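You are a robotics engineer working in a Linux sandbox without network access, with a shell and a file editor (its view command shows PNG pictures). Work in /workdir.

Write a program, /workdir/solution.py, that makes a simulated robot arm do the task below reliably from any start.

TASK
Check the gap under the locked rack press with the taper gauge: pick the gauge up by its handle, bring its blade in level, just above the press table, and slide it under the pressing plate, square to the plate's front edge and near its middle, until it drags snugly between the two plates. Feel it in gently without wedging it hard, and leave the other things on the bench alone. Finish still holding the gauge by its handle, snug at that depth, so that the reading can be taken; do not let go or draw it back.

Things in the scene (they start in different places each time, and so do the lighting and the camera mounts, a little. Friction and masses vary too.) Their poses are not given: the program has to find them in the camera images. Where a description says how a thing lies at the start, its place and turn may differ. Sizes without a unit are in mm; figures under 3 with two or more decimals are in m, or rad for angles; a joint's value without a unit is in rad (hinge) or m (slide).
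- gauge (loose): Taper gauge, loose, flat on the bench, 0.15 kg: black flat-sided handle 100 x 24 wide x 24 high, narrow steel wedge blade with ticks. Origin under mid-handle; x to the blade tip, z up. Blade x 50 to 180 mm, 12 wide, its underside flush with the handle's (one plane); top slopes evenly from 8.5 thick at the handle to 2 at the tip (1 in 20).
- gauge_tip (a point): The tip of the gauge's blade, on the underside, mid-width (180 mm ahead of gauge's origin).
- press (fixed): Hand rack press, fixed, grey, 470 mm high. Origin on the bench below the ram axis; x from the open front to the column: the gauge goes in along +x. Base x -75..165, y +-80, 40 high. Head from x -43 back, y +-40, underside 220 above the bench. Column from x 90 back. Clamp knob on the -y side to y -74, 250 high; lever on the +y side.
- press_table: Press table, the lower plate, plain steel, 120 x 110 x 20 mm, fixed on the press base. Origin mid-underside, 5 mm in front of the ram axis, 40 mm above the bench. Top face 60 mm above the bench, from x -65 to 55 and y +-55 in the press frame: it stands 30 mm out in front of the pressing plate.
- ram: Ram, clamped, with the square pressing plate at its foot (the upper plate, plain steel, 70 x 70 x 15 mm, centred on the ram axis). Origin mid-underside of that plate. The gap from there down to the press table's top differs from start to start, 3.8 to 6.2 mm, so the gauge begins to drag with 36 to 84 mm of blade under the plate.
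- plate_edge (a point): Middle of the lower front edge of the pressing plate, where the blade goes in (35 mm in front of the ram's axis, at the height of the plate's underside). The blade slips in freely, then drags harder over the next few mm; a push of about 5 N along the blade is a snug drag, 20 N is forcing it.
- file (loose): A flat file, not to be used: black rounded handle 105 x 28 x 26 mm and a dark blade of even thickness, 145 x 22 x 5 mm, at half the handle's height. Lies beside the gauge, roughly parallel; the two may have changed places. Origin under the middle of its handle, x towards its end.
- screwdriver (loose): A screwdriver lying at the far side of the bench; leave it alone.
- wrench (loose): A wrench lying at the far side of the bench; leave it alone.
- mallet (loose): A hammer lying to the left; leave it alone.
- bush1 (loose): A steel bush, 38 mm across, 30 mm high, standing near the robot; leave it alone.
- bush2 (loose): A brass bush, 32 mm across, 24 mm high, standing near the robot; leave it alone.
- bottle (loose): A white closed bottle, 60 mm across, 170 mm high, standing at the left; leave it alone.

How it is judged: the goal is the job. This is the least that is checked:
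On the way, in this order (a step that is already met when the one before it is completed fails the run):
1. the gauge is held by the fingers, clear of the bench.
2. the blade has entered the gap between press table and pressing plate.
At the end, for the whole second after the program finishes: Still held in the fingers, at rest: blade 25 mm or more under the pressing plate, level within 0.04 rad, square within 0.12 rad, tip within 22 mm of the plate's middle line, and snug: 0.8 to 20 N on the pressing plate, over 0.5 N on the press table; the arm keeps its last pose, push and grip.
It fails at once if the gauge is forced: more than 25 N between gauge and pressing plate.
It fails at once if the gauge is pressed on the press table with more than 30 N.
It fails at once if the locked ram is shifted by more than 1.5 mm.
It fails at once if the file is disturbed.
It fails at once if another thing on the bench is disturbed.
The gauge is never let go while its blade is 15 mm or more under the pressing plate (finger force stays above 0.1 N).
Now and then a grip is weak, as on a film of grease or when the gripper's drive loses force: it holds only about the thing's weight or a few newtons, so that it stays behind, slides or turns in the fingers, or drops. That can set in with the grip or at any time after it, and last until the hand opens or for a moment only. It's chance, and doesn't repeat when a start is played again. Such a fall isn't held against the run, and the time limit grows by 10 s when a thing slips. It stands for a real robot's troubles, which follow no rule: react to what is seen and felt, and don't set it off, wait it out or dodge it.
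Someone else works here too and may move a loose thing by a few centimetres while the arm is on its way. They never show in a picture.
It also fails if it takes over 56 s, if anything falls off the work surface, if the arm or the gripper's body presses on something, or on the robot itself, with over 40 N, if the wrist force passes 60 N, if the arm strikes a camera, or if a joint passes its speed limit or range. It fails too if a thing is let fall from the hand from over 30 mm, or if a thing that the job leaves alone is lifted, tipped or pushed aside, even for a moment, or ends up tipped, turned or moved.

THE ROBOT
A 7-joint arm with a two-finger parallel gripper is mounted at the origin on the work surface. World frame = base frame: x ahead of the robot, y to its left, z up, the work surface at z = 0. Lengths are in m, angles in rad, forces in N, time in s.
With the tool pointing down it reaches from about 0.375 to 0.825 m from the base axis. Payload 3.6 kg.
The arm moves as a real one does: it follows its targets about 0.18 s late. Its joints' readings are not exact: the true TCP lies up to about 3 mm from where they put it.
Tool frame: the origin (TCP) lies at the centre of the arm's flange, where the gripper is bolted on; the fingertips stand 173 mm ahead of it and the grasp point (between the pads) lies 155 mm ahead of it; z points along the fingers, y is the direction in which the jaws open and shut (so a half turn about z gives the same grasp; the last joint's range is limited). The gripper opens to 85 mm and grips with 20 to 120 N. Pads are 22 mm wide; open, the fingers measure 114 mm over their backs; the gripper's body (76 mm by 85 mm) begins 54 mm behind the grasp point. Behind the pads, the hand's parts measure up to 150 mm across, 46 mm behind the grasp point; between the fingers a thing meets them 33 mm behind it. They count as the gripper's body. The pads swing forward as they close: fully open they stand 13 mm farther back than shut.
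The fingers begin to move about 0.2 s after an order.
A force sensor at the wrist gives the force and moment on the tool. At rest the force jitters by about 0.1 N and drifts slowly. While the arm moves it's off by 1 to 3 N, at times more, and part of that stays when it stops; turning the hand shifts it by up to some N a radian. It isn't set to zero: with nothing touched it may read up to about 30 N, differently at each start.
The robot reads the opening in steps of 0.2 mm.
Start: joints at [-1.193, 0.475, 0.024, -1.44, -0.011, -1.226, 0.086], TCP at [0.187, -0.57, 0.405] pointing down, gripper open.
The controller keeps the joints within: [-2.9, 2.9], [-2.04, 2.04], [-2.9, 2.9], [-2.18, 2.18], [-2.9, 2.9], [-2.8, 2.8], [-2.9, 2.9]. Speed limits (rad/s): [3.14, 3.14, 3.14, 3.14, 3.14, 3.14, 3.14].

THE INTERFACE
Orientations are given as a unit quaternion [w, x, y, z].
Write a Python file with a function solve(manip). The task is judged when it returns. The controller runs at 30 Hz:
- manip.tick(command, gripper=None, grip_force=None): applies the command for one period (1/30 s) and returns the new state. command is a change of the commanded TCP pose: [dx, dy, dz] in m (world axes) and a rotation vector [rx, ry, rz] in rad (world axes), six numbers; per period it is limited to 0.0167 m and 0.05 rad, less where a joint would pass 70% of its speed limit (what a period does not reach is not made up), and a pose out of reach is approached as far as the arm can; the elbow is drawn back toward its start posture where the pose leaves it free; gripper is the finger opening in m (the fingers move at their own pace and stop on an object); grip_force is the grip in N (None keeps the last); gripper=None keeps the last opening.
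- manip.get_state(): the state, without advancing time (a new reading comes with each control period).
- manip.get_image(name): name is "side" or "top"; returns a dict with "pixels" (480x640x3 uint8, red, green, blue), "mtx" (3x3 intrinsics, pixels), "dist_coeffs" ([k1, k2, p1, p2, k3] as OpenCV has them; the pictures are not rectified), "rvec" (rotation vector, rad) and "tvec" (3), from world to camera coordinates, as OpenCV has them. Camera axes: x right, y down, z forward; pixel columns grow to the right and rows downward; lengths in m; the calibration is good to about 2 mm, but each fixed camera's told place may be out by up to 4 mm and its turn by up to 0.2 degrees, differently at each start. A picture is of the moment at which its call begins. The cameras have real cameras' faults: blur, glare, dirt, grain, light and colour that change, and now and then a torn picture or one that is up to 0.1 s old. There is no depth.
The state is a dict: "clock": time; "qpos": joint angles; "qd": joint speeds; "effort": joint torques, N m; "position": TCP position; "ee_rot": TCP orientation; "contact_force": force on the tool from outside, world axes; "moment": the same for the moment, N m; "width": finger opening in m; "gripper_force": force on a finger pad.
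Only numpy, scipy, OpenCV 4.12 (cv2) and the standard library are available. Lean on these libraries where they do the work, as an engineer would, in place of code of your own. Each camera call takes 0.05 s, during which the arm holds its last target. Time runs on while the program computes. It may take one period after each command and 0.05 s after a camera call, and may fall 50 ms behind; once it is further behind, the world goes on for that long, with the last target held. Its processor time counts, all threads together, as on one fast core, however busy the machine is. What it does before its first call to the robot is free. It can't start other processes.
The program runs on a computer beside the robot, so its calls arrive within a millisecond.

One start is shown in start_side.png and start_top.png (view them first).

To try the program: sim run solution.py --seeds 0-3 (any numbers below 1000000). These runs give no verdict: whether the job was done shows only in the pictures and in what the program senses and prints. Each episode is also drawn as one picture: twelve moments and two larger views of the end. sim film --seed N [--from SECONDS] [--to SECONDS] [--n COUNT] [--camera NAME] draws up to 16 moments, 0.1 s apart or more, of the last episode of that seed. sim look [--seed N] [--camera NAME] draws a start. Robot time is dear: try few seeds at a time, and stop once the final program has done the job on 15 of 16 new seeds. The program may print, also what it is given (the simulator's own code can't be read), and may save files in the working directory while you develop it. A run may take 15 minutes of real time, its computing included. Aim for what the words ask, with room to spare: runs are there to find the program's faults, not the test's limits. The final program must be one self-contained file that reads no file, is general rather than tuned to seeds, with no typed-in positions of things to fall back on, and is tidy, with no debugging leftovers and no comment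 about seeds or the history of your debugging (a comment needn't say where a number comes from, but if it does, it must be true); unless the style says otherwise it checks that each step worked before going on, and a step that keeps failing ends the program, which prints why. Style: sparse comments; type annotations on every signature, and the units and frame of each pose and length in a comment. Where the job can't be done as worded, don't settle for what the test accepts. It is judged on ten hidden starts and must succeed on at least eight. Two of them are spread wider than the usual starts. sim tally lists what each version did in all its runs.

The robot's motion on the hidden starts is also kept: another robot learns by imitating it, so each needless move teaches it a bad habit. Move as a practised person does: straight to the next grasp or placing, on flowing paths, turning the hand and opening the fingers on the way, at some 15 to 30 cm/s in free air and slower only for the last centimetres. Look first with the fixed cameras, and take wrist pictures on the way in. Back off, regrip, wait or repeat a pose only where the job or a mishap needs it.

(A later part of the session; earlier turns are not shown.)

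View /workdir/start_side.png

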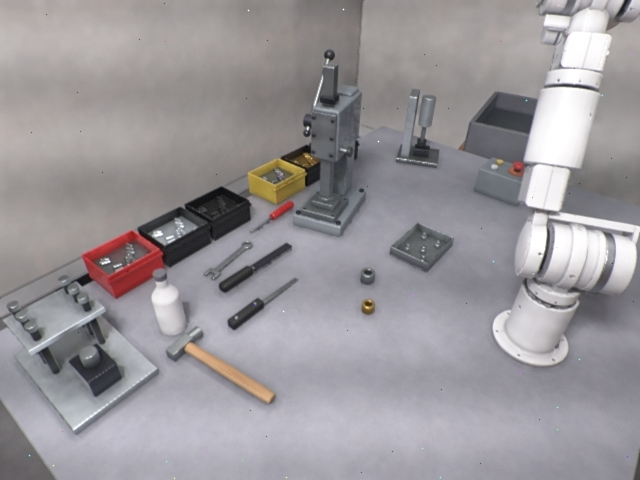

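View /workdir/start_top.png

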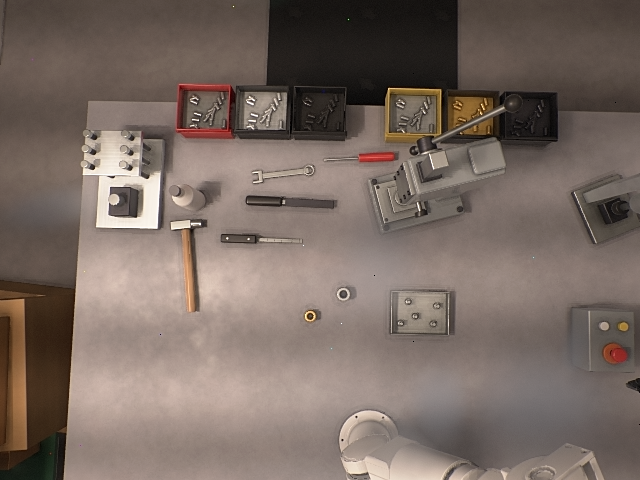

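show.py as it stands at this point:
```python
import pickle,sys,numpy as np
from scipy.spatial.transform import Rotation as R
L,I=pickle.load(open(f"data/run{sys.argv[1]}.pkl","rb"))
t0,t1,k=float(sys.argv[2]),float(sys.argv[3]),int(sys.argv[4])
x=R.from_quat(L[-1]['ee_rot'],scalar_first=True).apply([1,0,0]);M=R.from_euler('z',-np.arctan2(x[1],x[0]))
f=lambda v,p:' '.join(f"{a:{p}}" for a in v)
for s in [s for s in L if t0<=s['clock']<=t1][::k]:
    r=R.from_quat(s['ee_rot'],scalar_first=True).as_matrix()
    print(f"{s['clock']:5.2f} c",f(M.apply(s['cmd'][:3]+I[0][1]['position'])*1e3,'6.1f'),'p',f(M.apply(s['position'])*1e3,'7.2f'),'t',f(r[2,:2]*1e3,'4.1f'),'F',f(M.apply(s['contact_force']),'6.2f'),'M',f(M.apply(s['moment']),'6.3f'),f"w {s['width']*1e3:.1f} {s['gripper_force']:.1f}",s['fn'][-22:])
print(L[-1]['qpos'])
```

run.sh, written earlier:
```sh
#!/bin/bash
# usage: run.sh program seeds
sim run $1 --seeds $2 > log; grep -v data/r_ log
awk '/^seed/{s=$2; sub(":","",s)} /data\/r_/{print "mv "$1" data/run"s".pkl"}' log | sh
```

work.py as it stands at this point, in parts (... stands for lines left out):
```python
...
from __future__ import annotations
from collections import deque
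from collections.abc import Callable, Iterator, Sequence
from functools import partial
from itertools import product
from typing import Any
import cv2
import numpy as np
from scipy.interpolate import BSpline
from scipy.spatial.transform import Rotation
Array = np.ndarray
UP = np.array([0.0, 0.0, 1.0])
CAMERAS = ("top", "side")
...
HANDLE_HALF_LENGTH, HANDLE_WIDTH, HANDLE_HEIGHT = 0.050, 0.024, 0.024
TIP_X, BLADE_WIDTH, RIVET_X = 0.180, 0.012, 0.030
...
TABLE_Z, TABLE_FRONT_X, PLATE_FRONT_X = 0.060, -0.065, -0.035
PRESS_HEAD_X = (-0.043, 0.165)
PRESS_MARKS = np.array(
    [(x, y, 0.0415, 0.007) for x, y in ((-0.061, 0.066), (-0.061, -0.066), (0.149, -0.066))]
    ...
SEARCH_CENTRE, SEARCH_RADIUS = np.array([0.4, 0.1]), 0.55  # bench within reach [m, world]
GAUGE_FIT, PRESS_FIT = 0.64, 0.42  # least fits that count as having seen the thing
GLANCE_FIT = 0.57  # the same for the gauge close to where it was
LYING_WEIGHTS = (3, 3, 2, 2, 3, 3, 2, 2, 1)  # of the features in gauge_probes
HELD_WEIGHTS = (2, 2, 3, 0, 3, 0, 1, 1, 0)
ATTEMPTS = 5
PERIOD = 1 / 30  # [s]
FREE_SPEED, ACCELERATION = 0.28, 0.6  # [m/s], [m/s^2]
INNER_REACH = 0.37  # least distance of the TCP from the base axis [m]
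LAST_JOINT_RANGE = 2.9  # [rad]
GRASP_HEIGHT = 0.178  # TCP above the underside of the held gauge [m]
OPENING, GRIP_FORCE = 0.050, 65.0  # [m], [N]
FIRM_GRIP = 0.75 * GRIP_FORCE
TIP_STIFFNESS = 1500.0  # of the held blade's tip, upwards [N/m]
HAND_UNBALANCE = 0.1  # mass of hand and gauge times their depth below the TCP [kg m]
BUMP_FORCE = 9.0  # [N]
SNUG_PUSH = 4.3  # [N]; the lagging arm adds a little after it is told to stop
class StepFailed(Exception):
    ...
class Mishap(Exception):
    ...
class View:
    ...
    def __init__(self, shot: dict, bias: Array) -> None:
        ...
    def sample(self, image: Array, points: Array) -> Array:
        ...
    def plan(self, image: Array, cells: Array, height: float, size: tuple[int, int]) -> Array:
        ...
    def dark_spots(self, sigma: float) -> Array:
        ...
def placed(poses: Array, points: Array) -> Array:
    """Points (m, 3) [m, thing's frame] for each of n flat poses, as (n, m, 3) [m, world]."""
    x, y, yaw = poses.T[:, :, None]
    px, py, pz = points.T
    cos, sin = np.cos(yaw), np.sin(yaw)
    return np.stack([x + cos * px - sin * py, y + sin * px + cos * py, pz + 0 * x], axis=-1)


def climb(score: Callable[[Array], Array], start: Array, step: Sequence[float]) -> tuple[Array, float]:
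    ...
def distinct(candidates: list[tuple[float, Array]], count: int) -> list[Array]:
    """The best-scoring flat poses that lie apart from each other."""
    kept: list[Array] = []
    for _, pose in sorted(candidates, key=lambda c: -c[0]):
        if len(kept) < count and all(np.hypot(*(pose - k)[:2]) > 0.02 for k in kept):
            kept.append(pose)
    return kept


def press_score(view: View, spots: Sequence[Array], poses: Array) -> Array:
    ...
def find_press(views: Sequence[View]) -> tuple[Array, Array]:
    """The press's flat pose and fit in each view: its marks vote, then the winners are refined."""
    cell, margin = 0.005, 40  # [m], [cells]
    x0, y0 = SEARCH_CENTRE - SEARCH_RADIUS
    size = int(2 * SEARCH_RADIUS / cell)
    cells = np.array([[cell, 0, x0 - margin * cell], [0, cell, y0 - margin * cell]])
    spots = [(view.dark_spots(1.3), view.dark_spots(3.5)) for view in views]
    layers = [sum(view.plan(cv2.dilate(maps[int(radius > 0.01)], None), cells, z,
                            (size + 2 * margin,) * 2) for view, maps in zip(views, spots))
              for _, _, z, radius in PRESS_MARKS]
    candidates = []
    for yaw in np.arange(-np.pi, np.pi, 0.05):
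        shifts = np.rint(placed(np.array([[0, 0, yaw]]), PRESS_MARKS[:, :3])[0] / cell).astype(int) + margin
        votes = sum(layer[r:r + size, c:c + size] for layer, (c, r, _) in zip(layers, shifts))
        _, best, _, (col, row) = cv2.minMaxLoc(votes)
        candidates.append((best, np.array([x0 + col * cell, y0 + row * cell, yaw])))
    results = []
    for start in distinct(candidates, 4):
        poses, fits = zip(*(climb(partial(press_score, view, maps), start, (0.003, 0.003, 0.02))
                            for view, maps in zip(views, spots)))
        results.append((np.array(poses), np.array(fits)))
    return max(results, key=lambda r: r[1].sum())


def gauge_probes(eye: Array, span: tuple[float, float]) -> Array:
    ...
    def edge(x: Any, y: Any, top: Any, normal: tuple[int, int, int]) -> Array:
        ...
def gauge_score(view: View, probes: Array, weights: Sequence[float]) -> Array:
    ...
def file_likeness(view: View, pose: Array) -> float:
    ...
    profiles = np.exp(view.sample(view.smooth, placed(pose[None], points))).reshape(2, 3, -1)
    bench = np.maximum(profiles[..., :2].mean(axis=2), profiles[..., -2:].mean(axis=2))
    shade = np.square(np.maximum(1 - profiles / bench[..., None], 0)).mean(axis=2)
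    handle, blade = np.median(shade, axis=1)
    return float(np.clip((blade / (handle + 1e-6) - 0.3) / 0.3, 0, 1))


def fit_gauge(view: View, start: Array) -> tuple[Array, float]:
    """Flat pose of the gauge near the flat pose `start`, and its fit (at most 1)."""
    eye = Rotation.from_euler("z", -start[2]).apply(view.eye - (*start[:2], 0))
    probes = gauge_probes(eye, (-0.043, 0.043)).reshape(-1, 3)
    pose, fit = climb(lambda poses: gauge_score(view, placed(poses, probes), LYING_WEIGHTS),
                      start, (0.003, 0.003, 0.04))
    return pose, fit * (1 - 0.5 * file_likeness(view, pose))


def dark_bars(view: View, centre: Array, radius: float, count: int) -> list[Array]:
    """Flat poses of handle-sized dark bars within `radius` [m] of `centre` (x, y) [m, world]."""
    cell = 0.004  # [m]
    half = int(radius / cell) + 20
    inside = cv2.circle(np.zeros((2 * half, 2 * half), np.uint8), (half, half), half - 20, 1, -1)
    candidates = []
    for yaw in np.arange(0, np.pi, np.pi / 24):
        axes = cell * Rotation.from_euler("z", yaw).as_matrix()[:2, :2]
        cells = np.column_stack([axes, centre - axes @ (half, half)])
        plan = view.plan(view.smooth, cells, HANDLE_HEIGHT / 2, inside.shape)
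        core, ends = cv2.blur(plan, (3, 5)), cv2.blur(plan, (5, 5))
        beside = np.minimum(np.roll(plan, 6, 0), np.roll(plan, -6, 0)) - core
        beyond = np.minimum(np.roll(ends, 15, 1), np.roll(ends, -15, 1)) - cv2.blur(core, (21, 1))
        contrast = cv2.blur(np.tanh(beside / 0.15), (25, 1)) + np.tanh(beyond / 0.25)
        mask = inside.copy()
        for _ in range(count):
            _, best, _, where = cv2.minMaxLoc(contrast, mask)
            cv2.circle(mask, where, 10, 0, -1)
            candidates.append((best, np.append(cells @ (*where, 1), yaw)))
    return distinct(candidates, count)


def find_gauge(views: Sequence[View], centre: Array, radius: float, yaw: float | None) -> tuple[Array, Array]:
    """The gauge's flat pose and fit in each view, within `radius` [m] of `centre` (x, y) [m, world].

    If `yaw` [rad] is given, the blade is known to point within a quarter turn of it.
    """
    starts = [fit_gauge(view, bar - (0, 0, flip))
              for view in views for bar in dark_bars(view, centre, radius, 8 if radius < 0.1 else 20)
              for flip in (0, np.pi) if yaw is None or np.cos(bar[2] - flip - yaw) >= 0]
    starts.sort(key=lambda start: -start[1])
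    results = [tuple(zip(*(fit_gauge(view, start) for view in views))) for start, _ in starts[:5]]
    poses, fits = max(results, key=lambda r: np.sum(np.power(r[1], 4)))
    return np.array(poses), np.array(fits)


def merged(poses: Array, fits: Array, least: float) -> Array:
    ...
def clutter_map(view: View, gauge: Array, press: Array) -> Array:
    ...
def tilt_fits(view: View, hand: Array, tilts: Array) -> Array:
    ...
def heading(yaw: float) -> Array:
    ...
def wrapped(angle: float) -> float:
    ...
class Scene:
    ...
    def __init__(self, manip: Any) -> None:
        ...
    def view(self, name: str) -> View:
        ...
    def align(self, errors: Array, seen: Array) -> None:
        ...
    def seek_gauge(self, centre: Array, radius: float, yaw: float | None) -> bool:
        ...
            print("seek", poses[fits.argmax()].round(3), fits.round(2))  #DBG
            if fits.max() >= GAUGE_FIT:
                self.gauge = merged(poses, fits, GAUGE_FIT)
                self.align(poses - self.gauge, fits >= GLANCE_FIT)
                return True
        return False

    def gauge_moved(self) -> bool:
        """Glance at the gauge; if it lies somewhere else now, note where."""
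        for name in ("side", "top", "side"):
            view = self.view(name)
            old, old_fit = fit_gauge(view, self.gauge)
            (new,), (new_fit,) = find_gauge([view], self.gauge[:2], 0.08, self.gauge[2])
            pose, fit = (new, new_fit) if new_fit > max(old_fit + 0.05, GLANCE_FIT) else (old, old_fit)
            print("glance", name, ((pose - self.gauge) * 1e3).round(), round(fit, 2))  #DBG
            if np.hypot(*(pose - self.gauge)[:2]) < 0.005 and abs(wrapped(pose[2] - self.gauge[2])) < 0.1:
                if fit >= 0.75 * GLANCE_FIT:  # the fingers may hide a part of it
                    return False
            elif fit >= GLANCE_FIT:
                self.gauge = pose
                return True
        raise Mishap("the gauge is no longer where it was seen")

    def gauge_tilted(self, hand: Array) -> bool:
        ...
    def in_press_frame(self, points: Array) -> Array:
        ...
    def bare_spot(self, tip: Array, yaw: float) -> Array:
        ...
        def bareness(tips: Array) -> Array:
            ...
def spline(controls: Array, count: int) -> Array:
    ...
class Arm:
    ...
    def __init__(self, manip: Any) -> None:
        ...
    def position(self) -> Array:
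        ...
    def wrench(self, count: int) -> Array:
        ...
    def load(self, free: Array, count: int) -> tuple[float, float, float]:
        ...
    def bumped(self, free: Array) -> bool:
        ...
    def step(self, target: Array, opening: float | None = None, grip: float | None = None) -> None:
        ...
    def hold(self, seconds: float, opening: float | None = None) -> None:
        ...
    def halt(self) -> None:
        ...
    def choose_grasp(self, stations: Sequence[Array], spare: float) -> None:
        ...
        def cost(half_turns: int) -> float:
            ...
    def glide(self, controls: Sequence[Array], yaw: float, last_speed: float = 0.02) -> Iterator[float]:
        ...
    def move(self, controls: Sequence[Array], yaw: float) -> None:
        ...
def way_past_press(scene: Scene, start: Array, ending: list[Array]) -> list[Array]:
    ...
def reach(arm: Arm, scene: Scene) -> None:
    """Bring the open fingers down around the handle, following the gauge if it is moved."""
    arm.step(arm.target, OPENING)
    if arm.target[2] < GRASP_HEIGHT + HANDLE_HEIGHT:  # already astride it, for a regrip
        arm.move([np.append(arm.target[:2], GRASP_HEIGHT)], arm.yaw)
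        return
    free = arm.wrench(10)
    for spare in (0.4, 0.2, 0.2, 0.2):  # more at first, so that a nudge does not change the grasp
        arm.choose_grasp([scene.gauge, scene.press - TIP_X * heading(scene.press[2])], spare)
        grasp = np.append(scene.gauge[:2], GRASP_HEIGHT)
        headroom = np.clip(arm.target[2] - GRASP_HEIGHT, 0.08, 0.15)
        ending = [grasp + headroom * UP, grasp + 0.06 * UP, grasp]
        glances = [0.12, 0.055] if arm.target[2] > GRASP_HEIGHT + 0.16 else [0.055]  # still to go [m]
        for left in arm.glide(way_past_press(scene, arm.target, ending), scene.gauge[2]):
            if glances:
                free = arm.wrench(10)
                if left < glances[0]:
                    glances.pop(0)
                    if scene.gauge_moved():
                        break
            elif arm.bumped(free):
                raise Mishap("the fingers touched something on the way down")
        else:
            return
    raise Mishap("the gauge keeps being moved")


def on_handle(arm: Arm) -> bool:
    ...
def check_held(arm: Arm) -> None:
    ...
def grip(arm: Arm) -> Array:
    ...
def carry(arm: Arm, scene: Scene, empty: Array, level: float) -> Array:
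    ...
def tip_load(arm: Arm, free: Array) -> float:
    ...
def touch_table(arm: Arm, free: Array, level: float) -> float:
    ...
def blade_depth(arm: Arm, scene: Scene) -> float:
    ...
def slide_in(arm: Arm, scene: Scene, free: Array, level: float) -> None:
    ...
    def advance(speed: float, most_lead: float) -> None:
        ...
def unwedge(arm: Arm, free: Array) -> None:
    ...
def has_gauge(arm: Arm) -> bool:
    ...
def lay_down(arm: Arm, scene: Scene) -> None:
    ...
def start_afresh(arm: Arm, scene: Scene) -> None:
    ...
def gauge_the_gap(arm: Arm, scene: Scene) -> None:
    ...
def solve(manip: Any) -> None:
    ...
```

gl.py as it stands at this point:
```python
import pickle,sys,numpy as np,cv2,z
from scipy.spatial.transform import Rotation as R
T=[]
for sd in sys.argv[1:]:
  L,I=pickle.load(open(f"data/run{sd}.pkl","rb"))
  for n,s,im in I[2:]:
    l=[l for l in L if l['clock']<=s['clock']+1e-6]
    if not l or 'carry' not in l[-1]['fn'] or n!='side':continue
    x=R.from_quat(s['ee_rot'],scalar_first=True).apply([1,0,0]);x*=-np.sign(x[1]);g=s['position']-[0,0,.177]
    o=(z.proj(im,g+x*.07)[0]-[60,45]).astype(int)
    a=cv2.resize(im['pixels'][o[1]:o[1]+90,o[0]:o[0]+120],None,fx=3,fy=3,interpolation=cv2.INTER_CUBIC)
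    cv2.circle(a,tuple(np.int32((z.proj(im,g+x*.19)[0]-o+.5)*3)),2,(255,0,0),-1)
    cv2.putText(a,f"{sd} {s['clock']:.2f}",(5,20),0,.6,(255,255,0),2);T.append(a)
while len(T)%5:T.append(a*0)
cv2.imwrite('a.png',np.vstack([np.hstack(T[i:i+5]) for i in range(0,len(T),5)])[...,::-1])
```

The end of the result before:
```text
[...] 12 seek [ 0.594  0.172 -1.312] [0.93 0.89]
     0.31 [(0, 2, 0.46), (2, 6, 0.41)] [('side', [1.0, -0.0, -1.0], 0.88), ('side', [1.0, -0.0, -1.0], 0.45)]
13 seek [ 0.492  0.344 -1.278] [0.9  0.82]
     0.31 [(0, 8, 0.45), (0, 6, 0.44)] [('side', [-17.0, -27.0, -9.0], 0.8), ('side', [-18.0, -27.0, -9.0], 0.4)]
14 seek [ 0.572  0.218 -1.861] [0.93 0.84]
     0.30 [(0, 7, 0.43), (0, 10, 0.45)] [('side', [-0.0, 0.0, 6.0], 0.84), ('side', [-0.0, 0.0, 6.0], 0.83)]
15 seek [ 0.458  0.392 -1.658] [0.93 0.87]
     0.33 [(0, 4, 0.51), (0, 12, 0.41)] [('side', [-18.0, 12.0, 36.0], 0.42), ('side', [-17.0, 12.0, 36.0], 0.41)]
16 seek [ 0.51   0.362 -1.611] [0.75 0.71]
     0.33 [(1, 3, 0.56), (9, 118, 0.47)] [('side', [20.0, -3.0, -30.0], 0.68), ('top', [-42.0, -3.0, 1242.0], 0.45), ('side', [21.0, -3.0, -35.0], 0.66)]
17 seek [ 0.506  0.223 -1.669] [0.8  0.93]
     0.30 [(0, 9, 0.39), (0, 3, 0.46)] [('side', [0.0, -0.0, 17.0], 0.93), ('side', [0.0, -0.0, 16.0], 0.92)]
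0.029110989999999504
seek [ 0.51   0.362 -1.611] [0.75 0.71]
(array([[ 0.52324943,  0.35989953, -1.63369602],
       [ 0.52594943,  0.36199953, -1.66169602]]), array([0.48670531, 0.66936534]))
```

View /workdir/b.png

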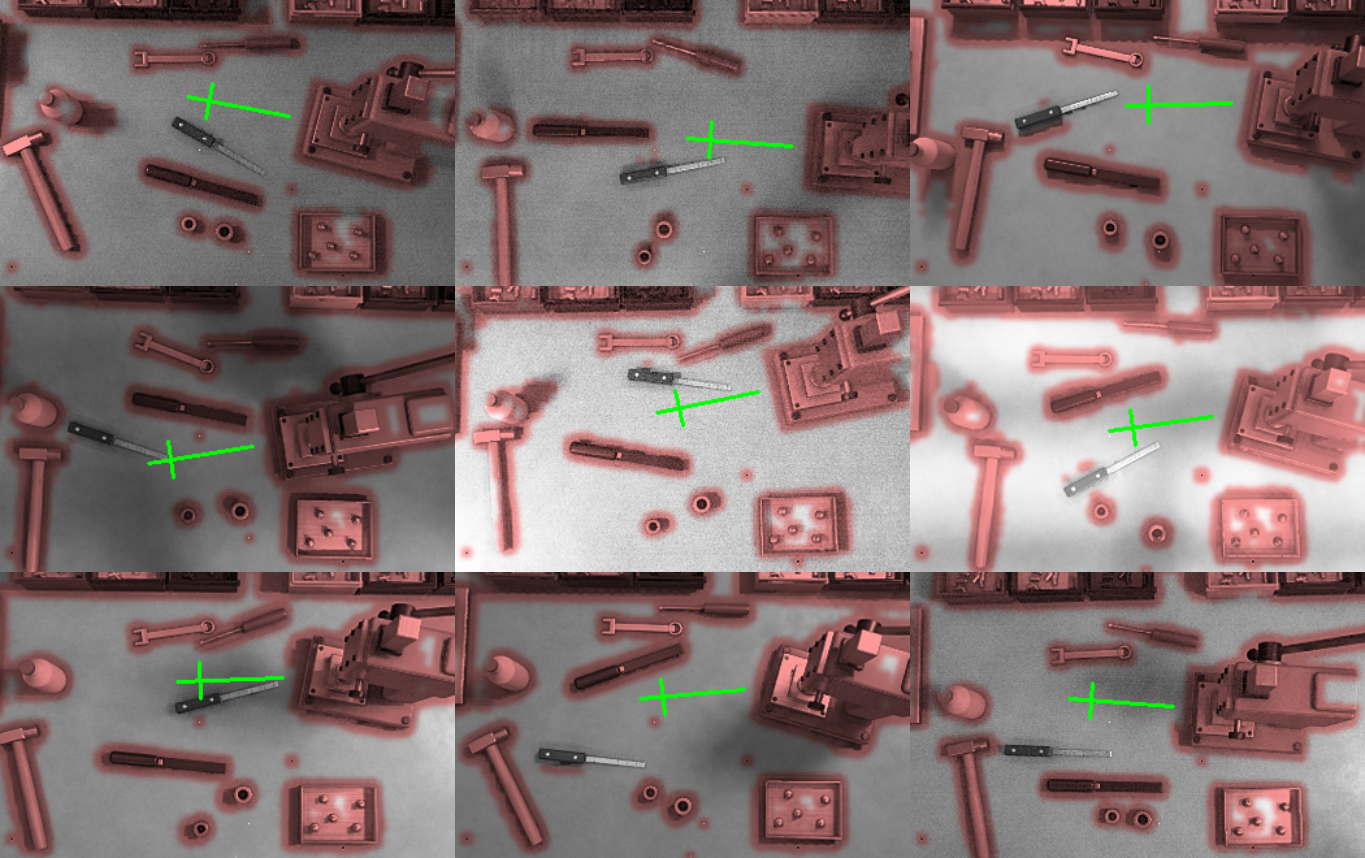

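```bash
cd /workdir; python3 - <<'E'
s=open('work.py').read()
def rep(a,b):
    global s
    assert s.count(a)==1,(a,s.count(a)); s=s.replace(a,b)
rep("contrast = cv2.blur(np.tanh(beside / 0.15), (25, 1)) + np.tanh(beyond / 0.25)","contrast = cv2.blur(beside / (np.abs(beside) + 0.2), (25, 1)) + 0.7 * beyond / (np.abs(beyond) + 0.2)")
rep("np.hypot(*(pose - k)[:2]) > 0.02 for","np.hypot(*(pose - k)[:2]) > 0.015 for")
rep('''    def gauge_moved(self) -> bool:
        """Glance at the gauge; if it lies somewhere else now, note where."""
        for name in ("side", "top", "side"):''','''    def gauge_moved(self, in_sight: bool) -> bool:
        """Glance at the gauge and note if it lies elsewhere; unless `in_sight`, fingers may hide it."""
        for name in ("side", "top", "side"):''')
a=s.index("            if np.hypot(*(pose - self.gauge)[:2]) < 0.005");b=s.index('        raise Mishap("the gauge is no longer')
s=s[:a]+'''            stayed = np.hypot(*(pose - self.gauge)[:2]) < 0.005 and abs(wrapped(pose[2] - self.gauge[2])) < 0.12
            if not stayed and fit >= (GLANCE_FIT if in_sight else GAUGE_FIT):
                self.gauge = pose
                return True
            if not in_sight or (stayed and fit >= 0.75 * GLANCE_FIT):
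                return False
'''+s[b:]
rep("[0.12, 0.055] if arm.target[2] > GRASP_HEIGHT + 0.16 else [0.055]","[0.13, 0.06] if arm.target[2] > GRASP_HEIGHT + 0.16 else [0.06]")
rep('''                if left < glances[0]:
                    glances.pop(0)
                    if scene.gauge_moved():
                        break
''','''                if left < glances[0] and scene.gauge_moved(in_sight=glances.pop(0) > 0.1):
                    break
''')
open('work.py','w').write(s)
E
cat > tg.py <<'E'
import pickle,time,io,contextlib
from work import *
rng=np.random.default_rng(0)
for sd in list(range(1,18)):
    L,I=pickle.load(open(f"data/run{sd}.pkl","rb"))
    class M:
        im=None
        def get_image(s,n): return s.im if s.im and n=='side' else dict(I[0][2],pixels=I[0][2]['pixels']*0) if s.im else I[n=='side'][2]
    m=M();print(sd,end=' ');sc=Scene(m);o=[]
    with contextlib.redirect_stdout(io.StringIO()):
        G=[im for n,s,im in I[2:5] if n=='side'][:2]
        m.im=G[0];mv=sc.gauge_moved(True);g=sc.gauge.copy()
        for k,im in enumerate(G):
            m.im=im;sc.gauge=g.copy();false=sc.gauge_moved(k==0);ok=0
            for j in range(20):
                sc.gauge=g+heading(rng.uniform(0,7))*rng.uniform(.012,.05)+UP*rng.uniform(-.3,.3)
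                try: sc.gauge_moved(k==0)
                except Mishap: pass
                ok+=np.hypot(*(sc.gauge-g)[:2])<.004 and abs(wrapped(sc.gauge[2]-g[2]))<.1
            o.append((false,int(ok)))
    print('     ',mv,o)
E
python3 tg.py
```

```text
1 seek [ 0.666  0.216 -1.508] [0.94 0.85]
      False [(False, 20), (False, 20)]
2 seek [ 0.591  0.184 -2.086] [0.84 0.84]
      True [(False, 20), (False, 20)]
3 seek [ 0.508  0.321 -1.217] [0.89 0.91]
      True [(False, 20), (False, 20)]
4 seek [ 0.561  0.229 -1.591] [0.93 0.92]
      False [(False, 20), (False, 20)]
5 seek [ 0.572  0.207 -2.062] [0.86 0.95]
      False [(False, 20), (False, 20)]
6 seek [ 0.501  0.187 -1.372] [0.94 0.92]
      False [(False, 20), (False, 0)]
7 seek [ 0.614  0.349 -1.21 ] [0.94 0.89]
      False [(False, 20), (False, 7)]
8 seek [ 0.545  0.39  -1.865] [0.88 0.86]
      True [(False, 20), (False, 20)]
9 seek [ 0.685  0.183 -1.722] [0.85 0.91]
      True [(False, 20), (False, 20)]
10 seek [ 0.464  0.309 -1.643] [0.87 0.92]
      False [(False, 20), (False, 20)]
11 seek [ 0.455  0.241 -1.099] [0.88 0.8 ]
      False [(False, 20), (False, 0)]
12 seek [ 0.594  0.172 -1.309] [0.93 0.89]
      False [(False, 20), (False, 0)]
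13 seek [ 0.492  0.344 -1.278] [0.9  0.82]
      True [(False, 20), (False, 0)]
14 seek [ 0.572  0.218 -1.861] [0.93 0.84]
      False [(False, 6), (False, 8)]
15 seek [ 0.458  0.392 -1.658] [0.93 0.87]
      False [(False, 13), (False, 18)]
16 seek [ 0.51   0.362 -1.611] [0.75 0.71]
      True [(False, 20), (False, 20)]
17 seek [ 0.506  0.222 -1.666] [0.8  0.93]
      False [(False, 20), (False, 20)]
```

```bash
cd /workdir; python3 - <<'E'
s=open('work.py').read()
def rep(a,b):
    global s
    assert s.count(a)==1,(a,s.count(a)); s=s.replace(a,b)
a=s.index("def fit_gauge");b=s.index("def dark_bars")
s=s[:a]+'''def lying_score(view: View, near: Array) -> Callable[[Array], Array]:
    """Scores flat poses of the gauge that are close to the flat pose `near`."""
    eye = Rotation.from_euler("z", -near[2]).apply(view.eye - (*near[:2], 0))
    probes = gauge_probes(eye, (-0.043, 0.043)).reshape(-1, 3)
    return lambda poses: gauge_score(view, placed(poses, probes), LYING_WEIGHTS)


def fit_gauge(view: View, start: Array) -> tuple[Array, float]:
    """Flat pose of the gauge within 10 mm of the flat pose `start`, and its fit (at most 1)."""
    pose, fit = climb(lying_score(view, start), start, (0.003, 0.003, 0.04))
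    return pose, fit * (1 - 0.5 * file_likeness(view, pose))


def comb_for_gauge(view: View, near: Array, radius: float) -> tuple[Array, float]:
    """Flat pose and fit of the gauge, from a dense search `radius` [m] around the flat pose `near`."""
    steps = np.arange(-radius, radius + 1e-6, 0.005)
    offsets = np.stack(np.meshgrid(steps, steps, np.linspace(-0.4, 0.4, 9)), axis=-1).reshape(-1, 3)
    poses = near + offsets[np.hypot(*offsets.T[:2]) <= radius]
    scores = lying_score(view, near)(poses)
    leaders = distinct([(scores[i], poses[i]) for i in np.argsort(scores)[-60:]], 3)
    return max((fit_gauge(view, pose) for pose in leaders), key=lambda r: r[1])


'''+s[b:]
rep("(new,), (new_fit,) = find_gauge([view], self.gauge[:2], 0.08, self.gauge[2])","new, new_fit = comb_for_gauge(view, self.gauge, 0.07)")
rep("dark_bars(view, centre, radius, 8 if radius < 0.1 else 20)","dark_bars(view, centre, radius, 16)")
a=s.index("    starts = [fit_gauge");b=s.index("    poses, fits = max(results, key=lambda r: np.sum(np.power")
s=s[:a]+'''    results = []
    for view in views:
        rough = [fit_gauge(view, bar - (0, 0, flip)) for bar in dark_bars(view, centre, radius, 14)
                 for flip in (0, np.pi) if yaw is None or np.cos(bar[2] - flip - yaw) >= 0]
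        for near, _ in sorted(rough, key=lambda r: -r[1])[:6]:
            start, _ = comb_for_gauge(view, near, 0.025)
            results.append(tuple(zip(*(fit_gauge(other, start) for other in views))))
'''+s[b:]
rep('''    x, y, yaw = poses.T[:, :, None]
    px, py, pz = points.T
''','''    x, y, yaw = np.float32(poses).T[:, :, None]
    px, py, pz = np.float32(points).T
''')
open('work.py','w').write(s)
E
python3 tg.py | paste - -; python3 - <<'E'
import pickle,time,io,contextlib
from work import *
cv2.setNumThreads(1)
for sd in range(18):
    L,I=pickle.load(open(f"data/run{sd}.pkl","rb"))
    class M:
        def get_image(s,n): return I[n=='side'][2]
    t=time.process_time()
    with contextlib.redirect_stdout(io.StringIO()): sc=Scene(M())
    t=time.process_time()-t;o=[]
    for n in CAMERAS:
        v=sc.view(n);p,f=find_gauge([v],sc.gauge[:2]+.03,.2,sc.gauge[2]);o.append((round(np.hypot(*(p[0]-sc.gauge)[:2])*1e3),float(f[0].round(2))))
    t1=time.process_time();comb_for_gauge(v,sc.gauge,.07);print(sd,round(t,2),round(time.process_time()-t1,3),o)
for sd,t in(2,3.6),(3,3.4),(8,4.2),(9,3.7),(13,3.6),(16,3.7):
    L,I=pickle.load(open(f"data/run{sd}.pkl","rb"))
    with contextlib.redirect_stdout(io.StringIO()): sc=Scene(M())
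    p=[l for l in L if l['clock']<=t][-1]['position'];print(sd,np.linalg.norm(p-np.r_[sc.gauge[:2],.167]).round(3),'glance',I[2][1]['clock'],np.linalg.norm(I[2][1]['position']-np.r_[sc.gauge[:2],.167]).round(3))
E
```

```text
1 seek [ 0.666  0.216 -1.508] [0.94 0.85]	      False [(False, 20), (False, 20)]
2 seek [ 0.591  0.184 -2.086] [0.84 0.84]	      True [(False, 20), (False, 20)]
3 seek [ 0.508  0.321 -1.217] [0.89 0.91]	      True [(False, 20), (False, 20)]
4 seek [ 0.561  0.229 -1.591] [0.93 0.92]	      False [(False, 20), (False, 20)]
5 seek [ 0.572  0.207 -2.06 ] [0.87 0.94]	      False [(False, 20), (False, 20)]
6 seek [ 0.501  0.187 -1.372] [0.94 0.92]	      False [(False, 20), (False, 0)]
7 seek [ 0.614  0.349 -1.21 ] [0.94 0.89]	      False [(False, 20), (False, 0)]
8 seek [ 0.545  0.39  -1.865] [0.88 0.86]	      True [(False, 20), (False, 20)]
9 seek [ 0.685  0.183 -1.722] [0.85 0.91]	      True [(False, 20), (False, 20)]
10 seek [ 0.464  0.309 -1.643] [0.87 0.92]	      False [(False, 20), (False, 20)]
11 seek [ 0.455  0.241 -1.099] [0.88 0.8 ]	      False [(False, 20), (False, 0)]
12 seek [ 0.594  0.172 -1.309] [0.93 0.89]	      False [(False, 20), (False, 0)]
13 seek [ 0.492  0.344 -1.278] [0.9  0.82]	      True [(False, 20), (False, 0)]
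14 seek [ 0.572  0.218 -1.861] [0.93 0.84]	      False [(False, 20), (False, 20)]
15 seek [ 0.458  0.392 -1.658] [0.93 0.86]	      False [(False, 20), (False, 20)]
16 seek [ 0.51   0.362 -1.611] [0.75 0.71]	      True [(False, 20), (False, 20)]
17 seek [ 0.506  0.222 -1.666] [0.8  0.93]	      False [(False, 20), (False, 20)]
0 0.42 0.025 [(0, 0.88), (0, 0.9)]
1 0.38 0.02 [(0, 0.94), (0, 0.85)]
2 0.37 0.018 [(0, 0.83), (1, 0.84)]
3 0.38 0.018 [(0, 0.89), (1, 0.91)]
4 0.37 0.018 [(1, 0.93), (0, 0.92)]
5 0.37 0.018 [(0, 0.86), (0, 0.95)]
6 0.34 0.019 [(0, 0.94), (0, 0.92)]
7 0.35 0.018 [(0, 0.94), (0, 0.89)]
8 0.36 0.017 [(0, 0.88), (0, 0.86)]
9 0.34 0.021 [(0, 0.85), (0, 0.91)]
10 0.38 0.02 [(2, 0.87), (0, 0.92)]
11 0.4 0.021 [(0, 0.88), (0, 0.8)]
12 0.41 0.02 [(0, 0.93), (0, 0.89)]
13 0.36 0.018 [(1, 0.9), (0, 0.82)]
14 0.34 0.018 [(0, 0.93), (1, 0.84)]
15 0.35 0.017 [(0, 0.93), (0, 0.87)]
16 0.33 0.016 [(0, 0.75), (0, 0.71)]
17 0.35 0.019 [(0, 0.8), (0, 0.93)]
2 0.194 glance 3.7167 0.164
3 0.289 glance 3.9667 0.161
8 0.182 glance 4.2667 0.167
9 0.207 glance 3.8583 0.17
13 0.268 glance 4.0333 0.173
16 0.278 glance 4.1917 0.166
```

```bash
cd /workdir; sed -i 's/\[0.13, 0.06\] if arm.target\[2\] > GRASP_HEIGHT + 0.16 else \[0.06\]/[0.13, 0.072] if arm.target[2] > GRASP_HEIGHT + 0.16 else [0.072]/' work.py
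t(){ cat work.py logtail.py > dev.py; echo "FAULT=$2" >> dev.py; ./run.sh dev.py $1; }
t 16 "('carry',1,9999,0.02396);HIDE=True"; t 18 "('slide_in',58,9999,0.02402);HIDE=True"; python3 show.py 18 10 18 6 | cut -c1-150
```

```text
seed 16: stopped at 21.39 s: the force at the wrist passed 60 N (21.39 s, 0.45 s of it while the program computed)
  peaks (forces smoothed over 0.04 s; joint_speed as a share of its limit): {'wrist_N': 62.93, 'joint_speed': 0.56}; upsets: ['gauge was moved 20 mm at 3.9 s']
  printed:
    seek [ 0.51   0.362 -1.623] [0.77 0.71]
    room 0.203 0.371
    glance side [ 20.  -3. -28.] 0.67
    glance side [0. 0. 8.] 0.68
    FAULT on 6.1583
      t 6.72 due True hang 0.032 tilt [0.73 0.66 0.62 0.55 0.39 0.32 0.21 0.13 0.13]
      t 7.31 due True hang 0.023 tilt [0.87 0.8  0.75 0.7  0.49 0.39 0.27 0.23 0.24]
    touch -0.33
    Mishap at 15.6 s: the drag does not build up, so the handle must be sliding in the fingers.
    lay [ 0.611  0.227 -1.673]
    seek [ 0.621  0.13  -1.473] [0.41 0.66]
    glance side [ 1.  1. -8.] 0.67
    Mishap at 21.3 s: the fingers touched something on the way down.
seed 16 drawn, picture: /workdir/pics/film_36_16.png
1 run
seed 18: ran (41.98 s, 0.59 s of it while the program computed)
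  peaks (forces smoothed over 0.04 s; joint_speed as a share of its limit): {'wrist_N': 9.99, 'joint_speed': 0.25}; upsets: ['gauge was moved 35 mm at 4.1 s']
  printed:
    seek [ 0.573  0.32  -1.381] [0.93 0.87]
    room 0.249 0.39
    glance side [30. 17. -8.] 0.79
    glance side [  0.  -1. -12.] 0.77
      t 6.73 due True hang 0.028 tilt [0.83 0.79 0.74 0.62 0.49 0.4  0.31 0.23 0.25]
      t 7.28 due True hang 0.010 tilt [0.74 0.68 0.6  0.49 0.36 0.31 0.22 0.18 0.18]
      t 7.67 due False hang -0.025 tilt [0.63 0.58 0.49 0.37 0.28 0.24 0.17 0.16 0.11]
    touch 0.12
    FAULT on 11.0167
    Mishap at 15.6 s: the drag does not build up, so the handle must be sliding in the fingers.
    lay [ 0.598  0.256 -1.412]
    seek [ 0.729  0.172 -1.682] [0.82 0.42]
    glance side [ 10.  -4. 160.] 0.6
      t 23.36 due True hang 0.004 tilt [0.33 0.32 0.32 0.31 0.26 0.18 0.09 0.06 0.02]
      t 23.64 due True hang 0.020 tilt [0.32 0.33 0.33 0.31 0.28 0.25 0.23 0.2  0.13]
      t 23.99 due False hang -0.022 tilt [0.31 0.31 0.31 0.32 0.29 0.2  0.17 0.18 0.16]
    Mishap at 25.9 s: the tip does not bear on the press table.
    lay [ 0.596  0.256 -1.412]
    seek [ 0.594  0.251 -1.47 ] [0.77 0.83]
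    glance side [  0.  -1. -12.] 0.82
      t 32.73 due True hang 0.033 tilt [0.76 0.7  0.65 0.52 0.47 0.37 0.26 0.25 0.27]
      t 33.01 due False hang -0.005 tilt [0.72 0.65 0.61 0.48 0.42 0.34 0.23 0.2  0.21]
      t 33.29 due True hang 0.025 tilt [0.67 0.59 0.54 0.41 0.34 0.27 0.22 0.2  0.2 ]
    touch -0.16
    Snug at about 84 mm, pushing 6.4 N.
    lift -1.91
seed 18 drawn, picture: /workdir/pics/film_37_18.png
1 run
10.02 c -331.5  657.2  238.4 p -335.23  656.11  238.20 t -1.7  5.7 F   4.84  -1.21  -0.83 M  0.008  0.041 -0.111 w 22.6 65.7 e_gap/slide_in/advance
10.22 c -327.0  657.2  238.4 p -330.46  656.31  238.50 t -1.3  5.1 F   5.16  -1.45  -1.14 M  0.020  0.046 -0.111 w 22.6 65.7 e_gap/slide_in/advance
10.42 c -320.6  657.2  238.4 p -325.84  656.25  238.70 t -1.4  4.8 F   5.40  -1.71  -1.25 M -0.002  0.039 -0.101 w 22.6 65.7 e_gap/slide_in/advance
10.62 c -312.6  657.2  238.4 p -319.17  656.24  238.79 t -1.4  4.6 F   4.82  -1.21  -1.21 M  0.020  0.047 -0.106 w 22.6 65.7 e_gap/slide_in/advance
10.82 c -305.2  657.2  238.4 p -311.29  656.28  238.82 t -1.4  4.6 F   5.06  -1.76  -1.27 M  0.007  0.031 -0.105 w 22.6 65.7 e_gap/slide_in/advance
11.02 c -301.0  657.2  238.4 p -304.17  656.50  238.82 t -1.4  4.6 F   5.35  -1.08  -1.70 M  0.004  0.033 -0.111 w 22.6 65.7 e_gap/slide_in/advance
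11.22 c -297.4  657.2  238.4 p -298.66  657.06  238.77 t -1.4  4.6 F   5.40  -1.40  -1.34 M  0.012  0.028 -0.118 w 22.6 66.5 e_gap/slide_in/advance
11.42 c -293.8  657.2  238.4 p -294.47  657.28  238.78 t -1.4  4.5 F   5.30  -1.78  -1.32 M  0.002  0.028 -0.113 w 24.0 66.5 e_gap/slide_in/advance
11.62 c -290.2  657.2  238.4 p -291.95  656.78  238.77 t -1.5  4.6 F   5.23  -1.67  -0.95 M  0.018  0.041 -0.115 w 24.0 66.5 e_gap/slide_in/advance
11.82 c -286.6  657.2  238.4 p -289.84  656.11  238.77 t -1.4  4.6 F   5.19  -1.60  -1.19 M  0.007  0.033 -0.107 w 24.0 66.5 e_gap/slide_in/advance
12.02 c -283.0  657.2  238.3 p -287.33  655.63  238.76 t -1.4  4.6 F   5.44  -1.60  -1.21 M  0.002  0.029 -0.106 w 24.0 66.5 e_gap/slide_in/advance
12.22 c -279.4  657.2  238.3 p -284.45  655.32  238.75 t -1.4  4.6 F   5.18  -1.17  -1.45 M  0.000  0.027 -0.126 w 24.0 66.5 e_gap/slide_in/advance
12.42 c -275.8  657.2  238.3 p -280.49  655.50  238.74 t -1.5  4.6 F   5.01  -1.74  -0.88 M  0.012  0.029 -0.099 w 24.0 66.5 e_gap/slide_in/advance
12.62 c -272.2  657.2  238.4 p -275.37  656.12  239.04 t -1.3  4.6 F   5.04  -1.89  -0.36 M -0.051  0.027 -0.099 w 24.0 66.5 e_gap/slide_in/advance
12.82 c -268.6  657.2  238.4 p -271.51  656.17  238.91 t -1.2  5.0 F   5.25  -1.78   0.48 M -0.047  0.041 -0.113 w 24.0 66.5 e_gap/slide_in/advance
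13.02 c -265.0  657.2  238.5 p -267.86  656.18  238.88 t -1.1  5.1 F   5.29  -1.85   0.28 M -0.041  0.044 -0.129 w 24.0 66.5 e_gap/slide_in/advance
13.22 c -261.4  657.2  238.6 p -264.27  656.17  238.94 t -1.1  5.1 F   5.27  -1.76   0.16 M -0.047  0.035 -0.116 w 24.0 66.5 e_gap/slide_in/advance
13.42 c -257.8  657.2  238.7 p -260.68  656.15  239.03 t -1.1  5.2 F   5.21  -2.08   0.27 M -0.047  0.038 -0.112 w 24.0 66.5 e_gap/slide_in/advance
13.62 c -254.2  657.2  238.8 p -257.08  656.15  239.11 t -1.1  5.2 F   5.20  -1.73   0.58 M -0.041  0.052 -0.112 w 24.0 66.5 e_gap/slide_in/advance
13.82 c -250.6  657.2  238.9 p -253.48  656.14  239.21 t -1.1  5.2 F   5.06  -1.92   0.10 M -0.050  0.050 -0.104 w 24.0 66.5 e_gap/slide_in/advance
14.02 c -247.0  657.2  239.0 p -249.90  656.15  239.28 t -1.2  5.1 F   5.31  -1.47   0.27 M -0.059  0.045 -0.118 w 24.0 66.5 e_gap/slide_in/advance
14.22 c -243.4  657.2  239.1 p -246.39  656.15  239.34 t -1.4  4.9 F   5.23  -1.91   0.62 M -0.093  0.083 -0.135 w 24.0 66.5 e_gap/slide_in/advance
14.42 c -239.8  657.2  239.1 p -242.81  656.15  239.43 t -1.4  4.9 F   4.69  -2.11   0.25 M -0.136  0.082 -0.115 w 24.0 66.5 e_gap/slide_in/advance
14.62 c -236.2  657.2  239.2 p -239.23  656.16  239.52 t -1.5  4.8 F   4.33  -2.70   0.25 M -0.145  0.119 -0.097 w 24.0 66.5 e_gap/slide_in/advance
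14.82 c -232.6  657.2  239.3 p -235.62  656.17  239.61 t -1.5  4.8 F   4.69  -2.61   0.09 M -0.181  0.122 -0.124 w 24.0 66.5 e_gap/slide_in/advance
15.02 c -229.0  657.2  239.4 p -232.01  656.18  239.68 t -1.5  4.7 F   4.66  -3.20   0.26 M -0.193  0.158 -0.114 w 24.0 66.5 e_gap/slide_in/advance
15.22 c -225.4  657.2  239.5 p -228.39  656.18  239.76 t -1.5  4.7 F   4.59  -2.64  -0.23 M -0.218  0.154 -0.126 w 24.0 66.5 e_gap/slide_in/advance
15.42 c -239.6  657.2  239.5 p -226.84  656.20  239.83 t -1.1  4.7 F   6.07  -2.24  -0.01 M -0.177 -0.156 -0.109 w 24.0 66.5 _in/unwedge/move/glide
15.62 c -245.4  657.2  239.5 p -232.81  658.08  242.42 t -1.4  0.8 F   7.00  -0.85  -0.71 M  0.048 -0.118 -0.119 w 24.0 66.5 e_in/unwedge/move/hold
15.82 c -232.8  658.1  242.3 p -241.61  656.37  242.19 t -3.5 -0.0 F   5.00  -1.39   0.45 M -0.028  0.081 -0.118 w 24.0 66.5 start_afresh/halt/hold
16.02 c -242.8  658.1  242.3 p -234.50  657.55  241.68 t -0.5  6.3 F   4.78  -1.68   0.71 M -0.069  0.101 -0.110 w 24.0 66.5 _afresh/lay_down/glide
16.22 c -276.8  658.1  242.3 p -241.56  658.27  244.03 t  1.8  5.4 F   7.61  -2.29   0.21 M -0.196 -0.341 -0.094 w 24.0 66.5 _afresh/lay_down/glide
16.42 c -328.8  657.7  242.3 p -284.20  657.71  243.75 t -1.2  4.6 F   9.26  -2.39   0.73 M -0.081 -0.827 -0.148 w 24.0 66.5 _afresh/lay_down/glide
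16.62 c -371.6  655.8  242.3 p -334.59  656.39  243.02 t -4.3  5.0 F   5.96  -1.38  -0.75 M  0.016  0.011 -0.124 w 24.0 66.5 _afresh/lay_down/glide
16.82 c -400.7  648.2  242.3 p -380.69  650.87  243.21 t -5.8  1.7 F   5.60  -0.75  -0.39 M  0.024  0.010 -0.093 w 24.0 66.5 _afresh/lay_down/glide
17.02 c -405.5  623.2  242.3 p -402.75  642.40  242.47 t -3.2  2.9 F   4.16  -0.19   2.00 M  0.120  0.091 -0.082 w 24.0 66.5 _afresh/lay_down/glide
17.22 c -401.1  578.6  240.4 p -403.84  616.28  239.21 t -0.9  7.2 F   5.43  -1.32   0.39 M  0.033  0.022 -0.056 w 24.0 66.5 _afresh/lay_down/glide
17.42 c -397.5  542.2  231.1 p -398.81  576.70  236.80 t -0.6  7.1 F   5.24  -1.06   0.85 M -0.007  0.004 -0.059 w 24.0 66.5 _afresh/lay_down/glide
17.62 c -395.6  522.8  215.3 p -400.37  539.40  226.66 t -0.3 10.4 F   3.23  -2.99   0.17 M -0.089  0.101 -0.040 w 24.0 66.5 _afresh/lay_down/glide
17.82 c -395.0  517.3  202.3 p -397.40  522.19  212.10 t -0.3  9.3 F   5.09  -1.92  -0.18 M -0.015  0.004 -0.051 w 24.0 66.5 _afresh/lay_down/glide
[ 0.14272422  0.80879418  0.06874873 -1.29244402 -0.05180814 -1.04451914
  2.03608958]
```

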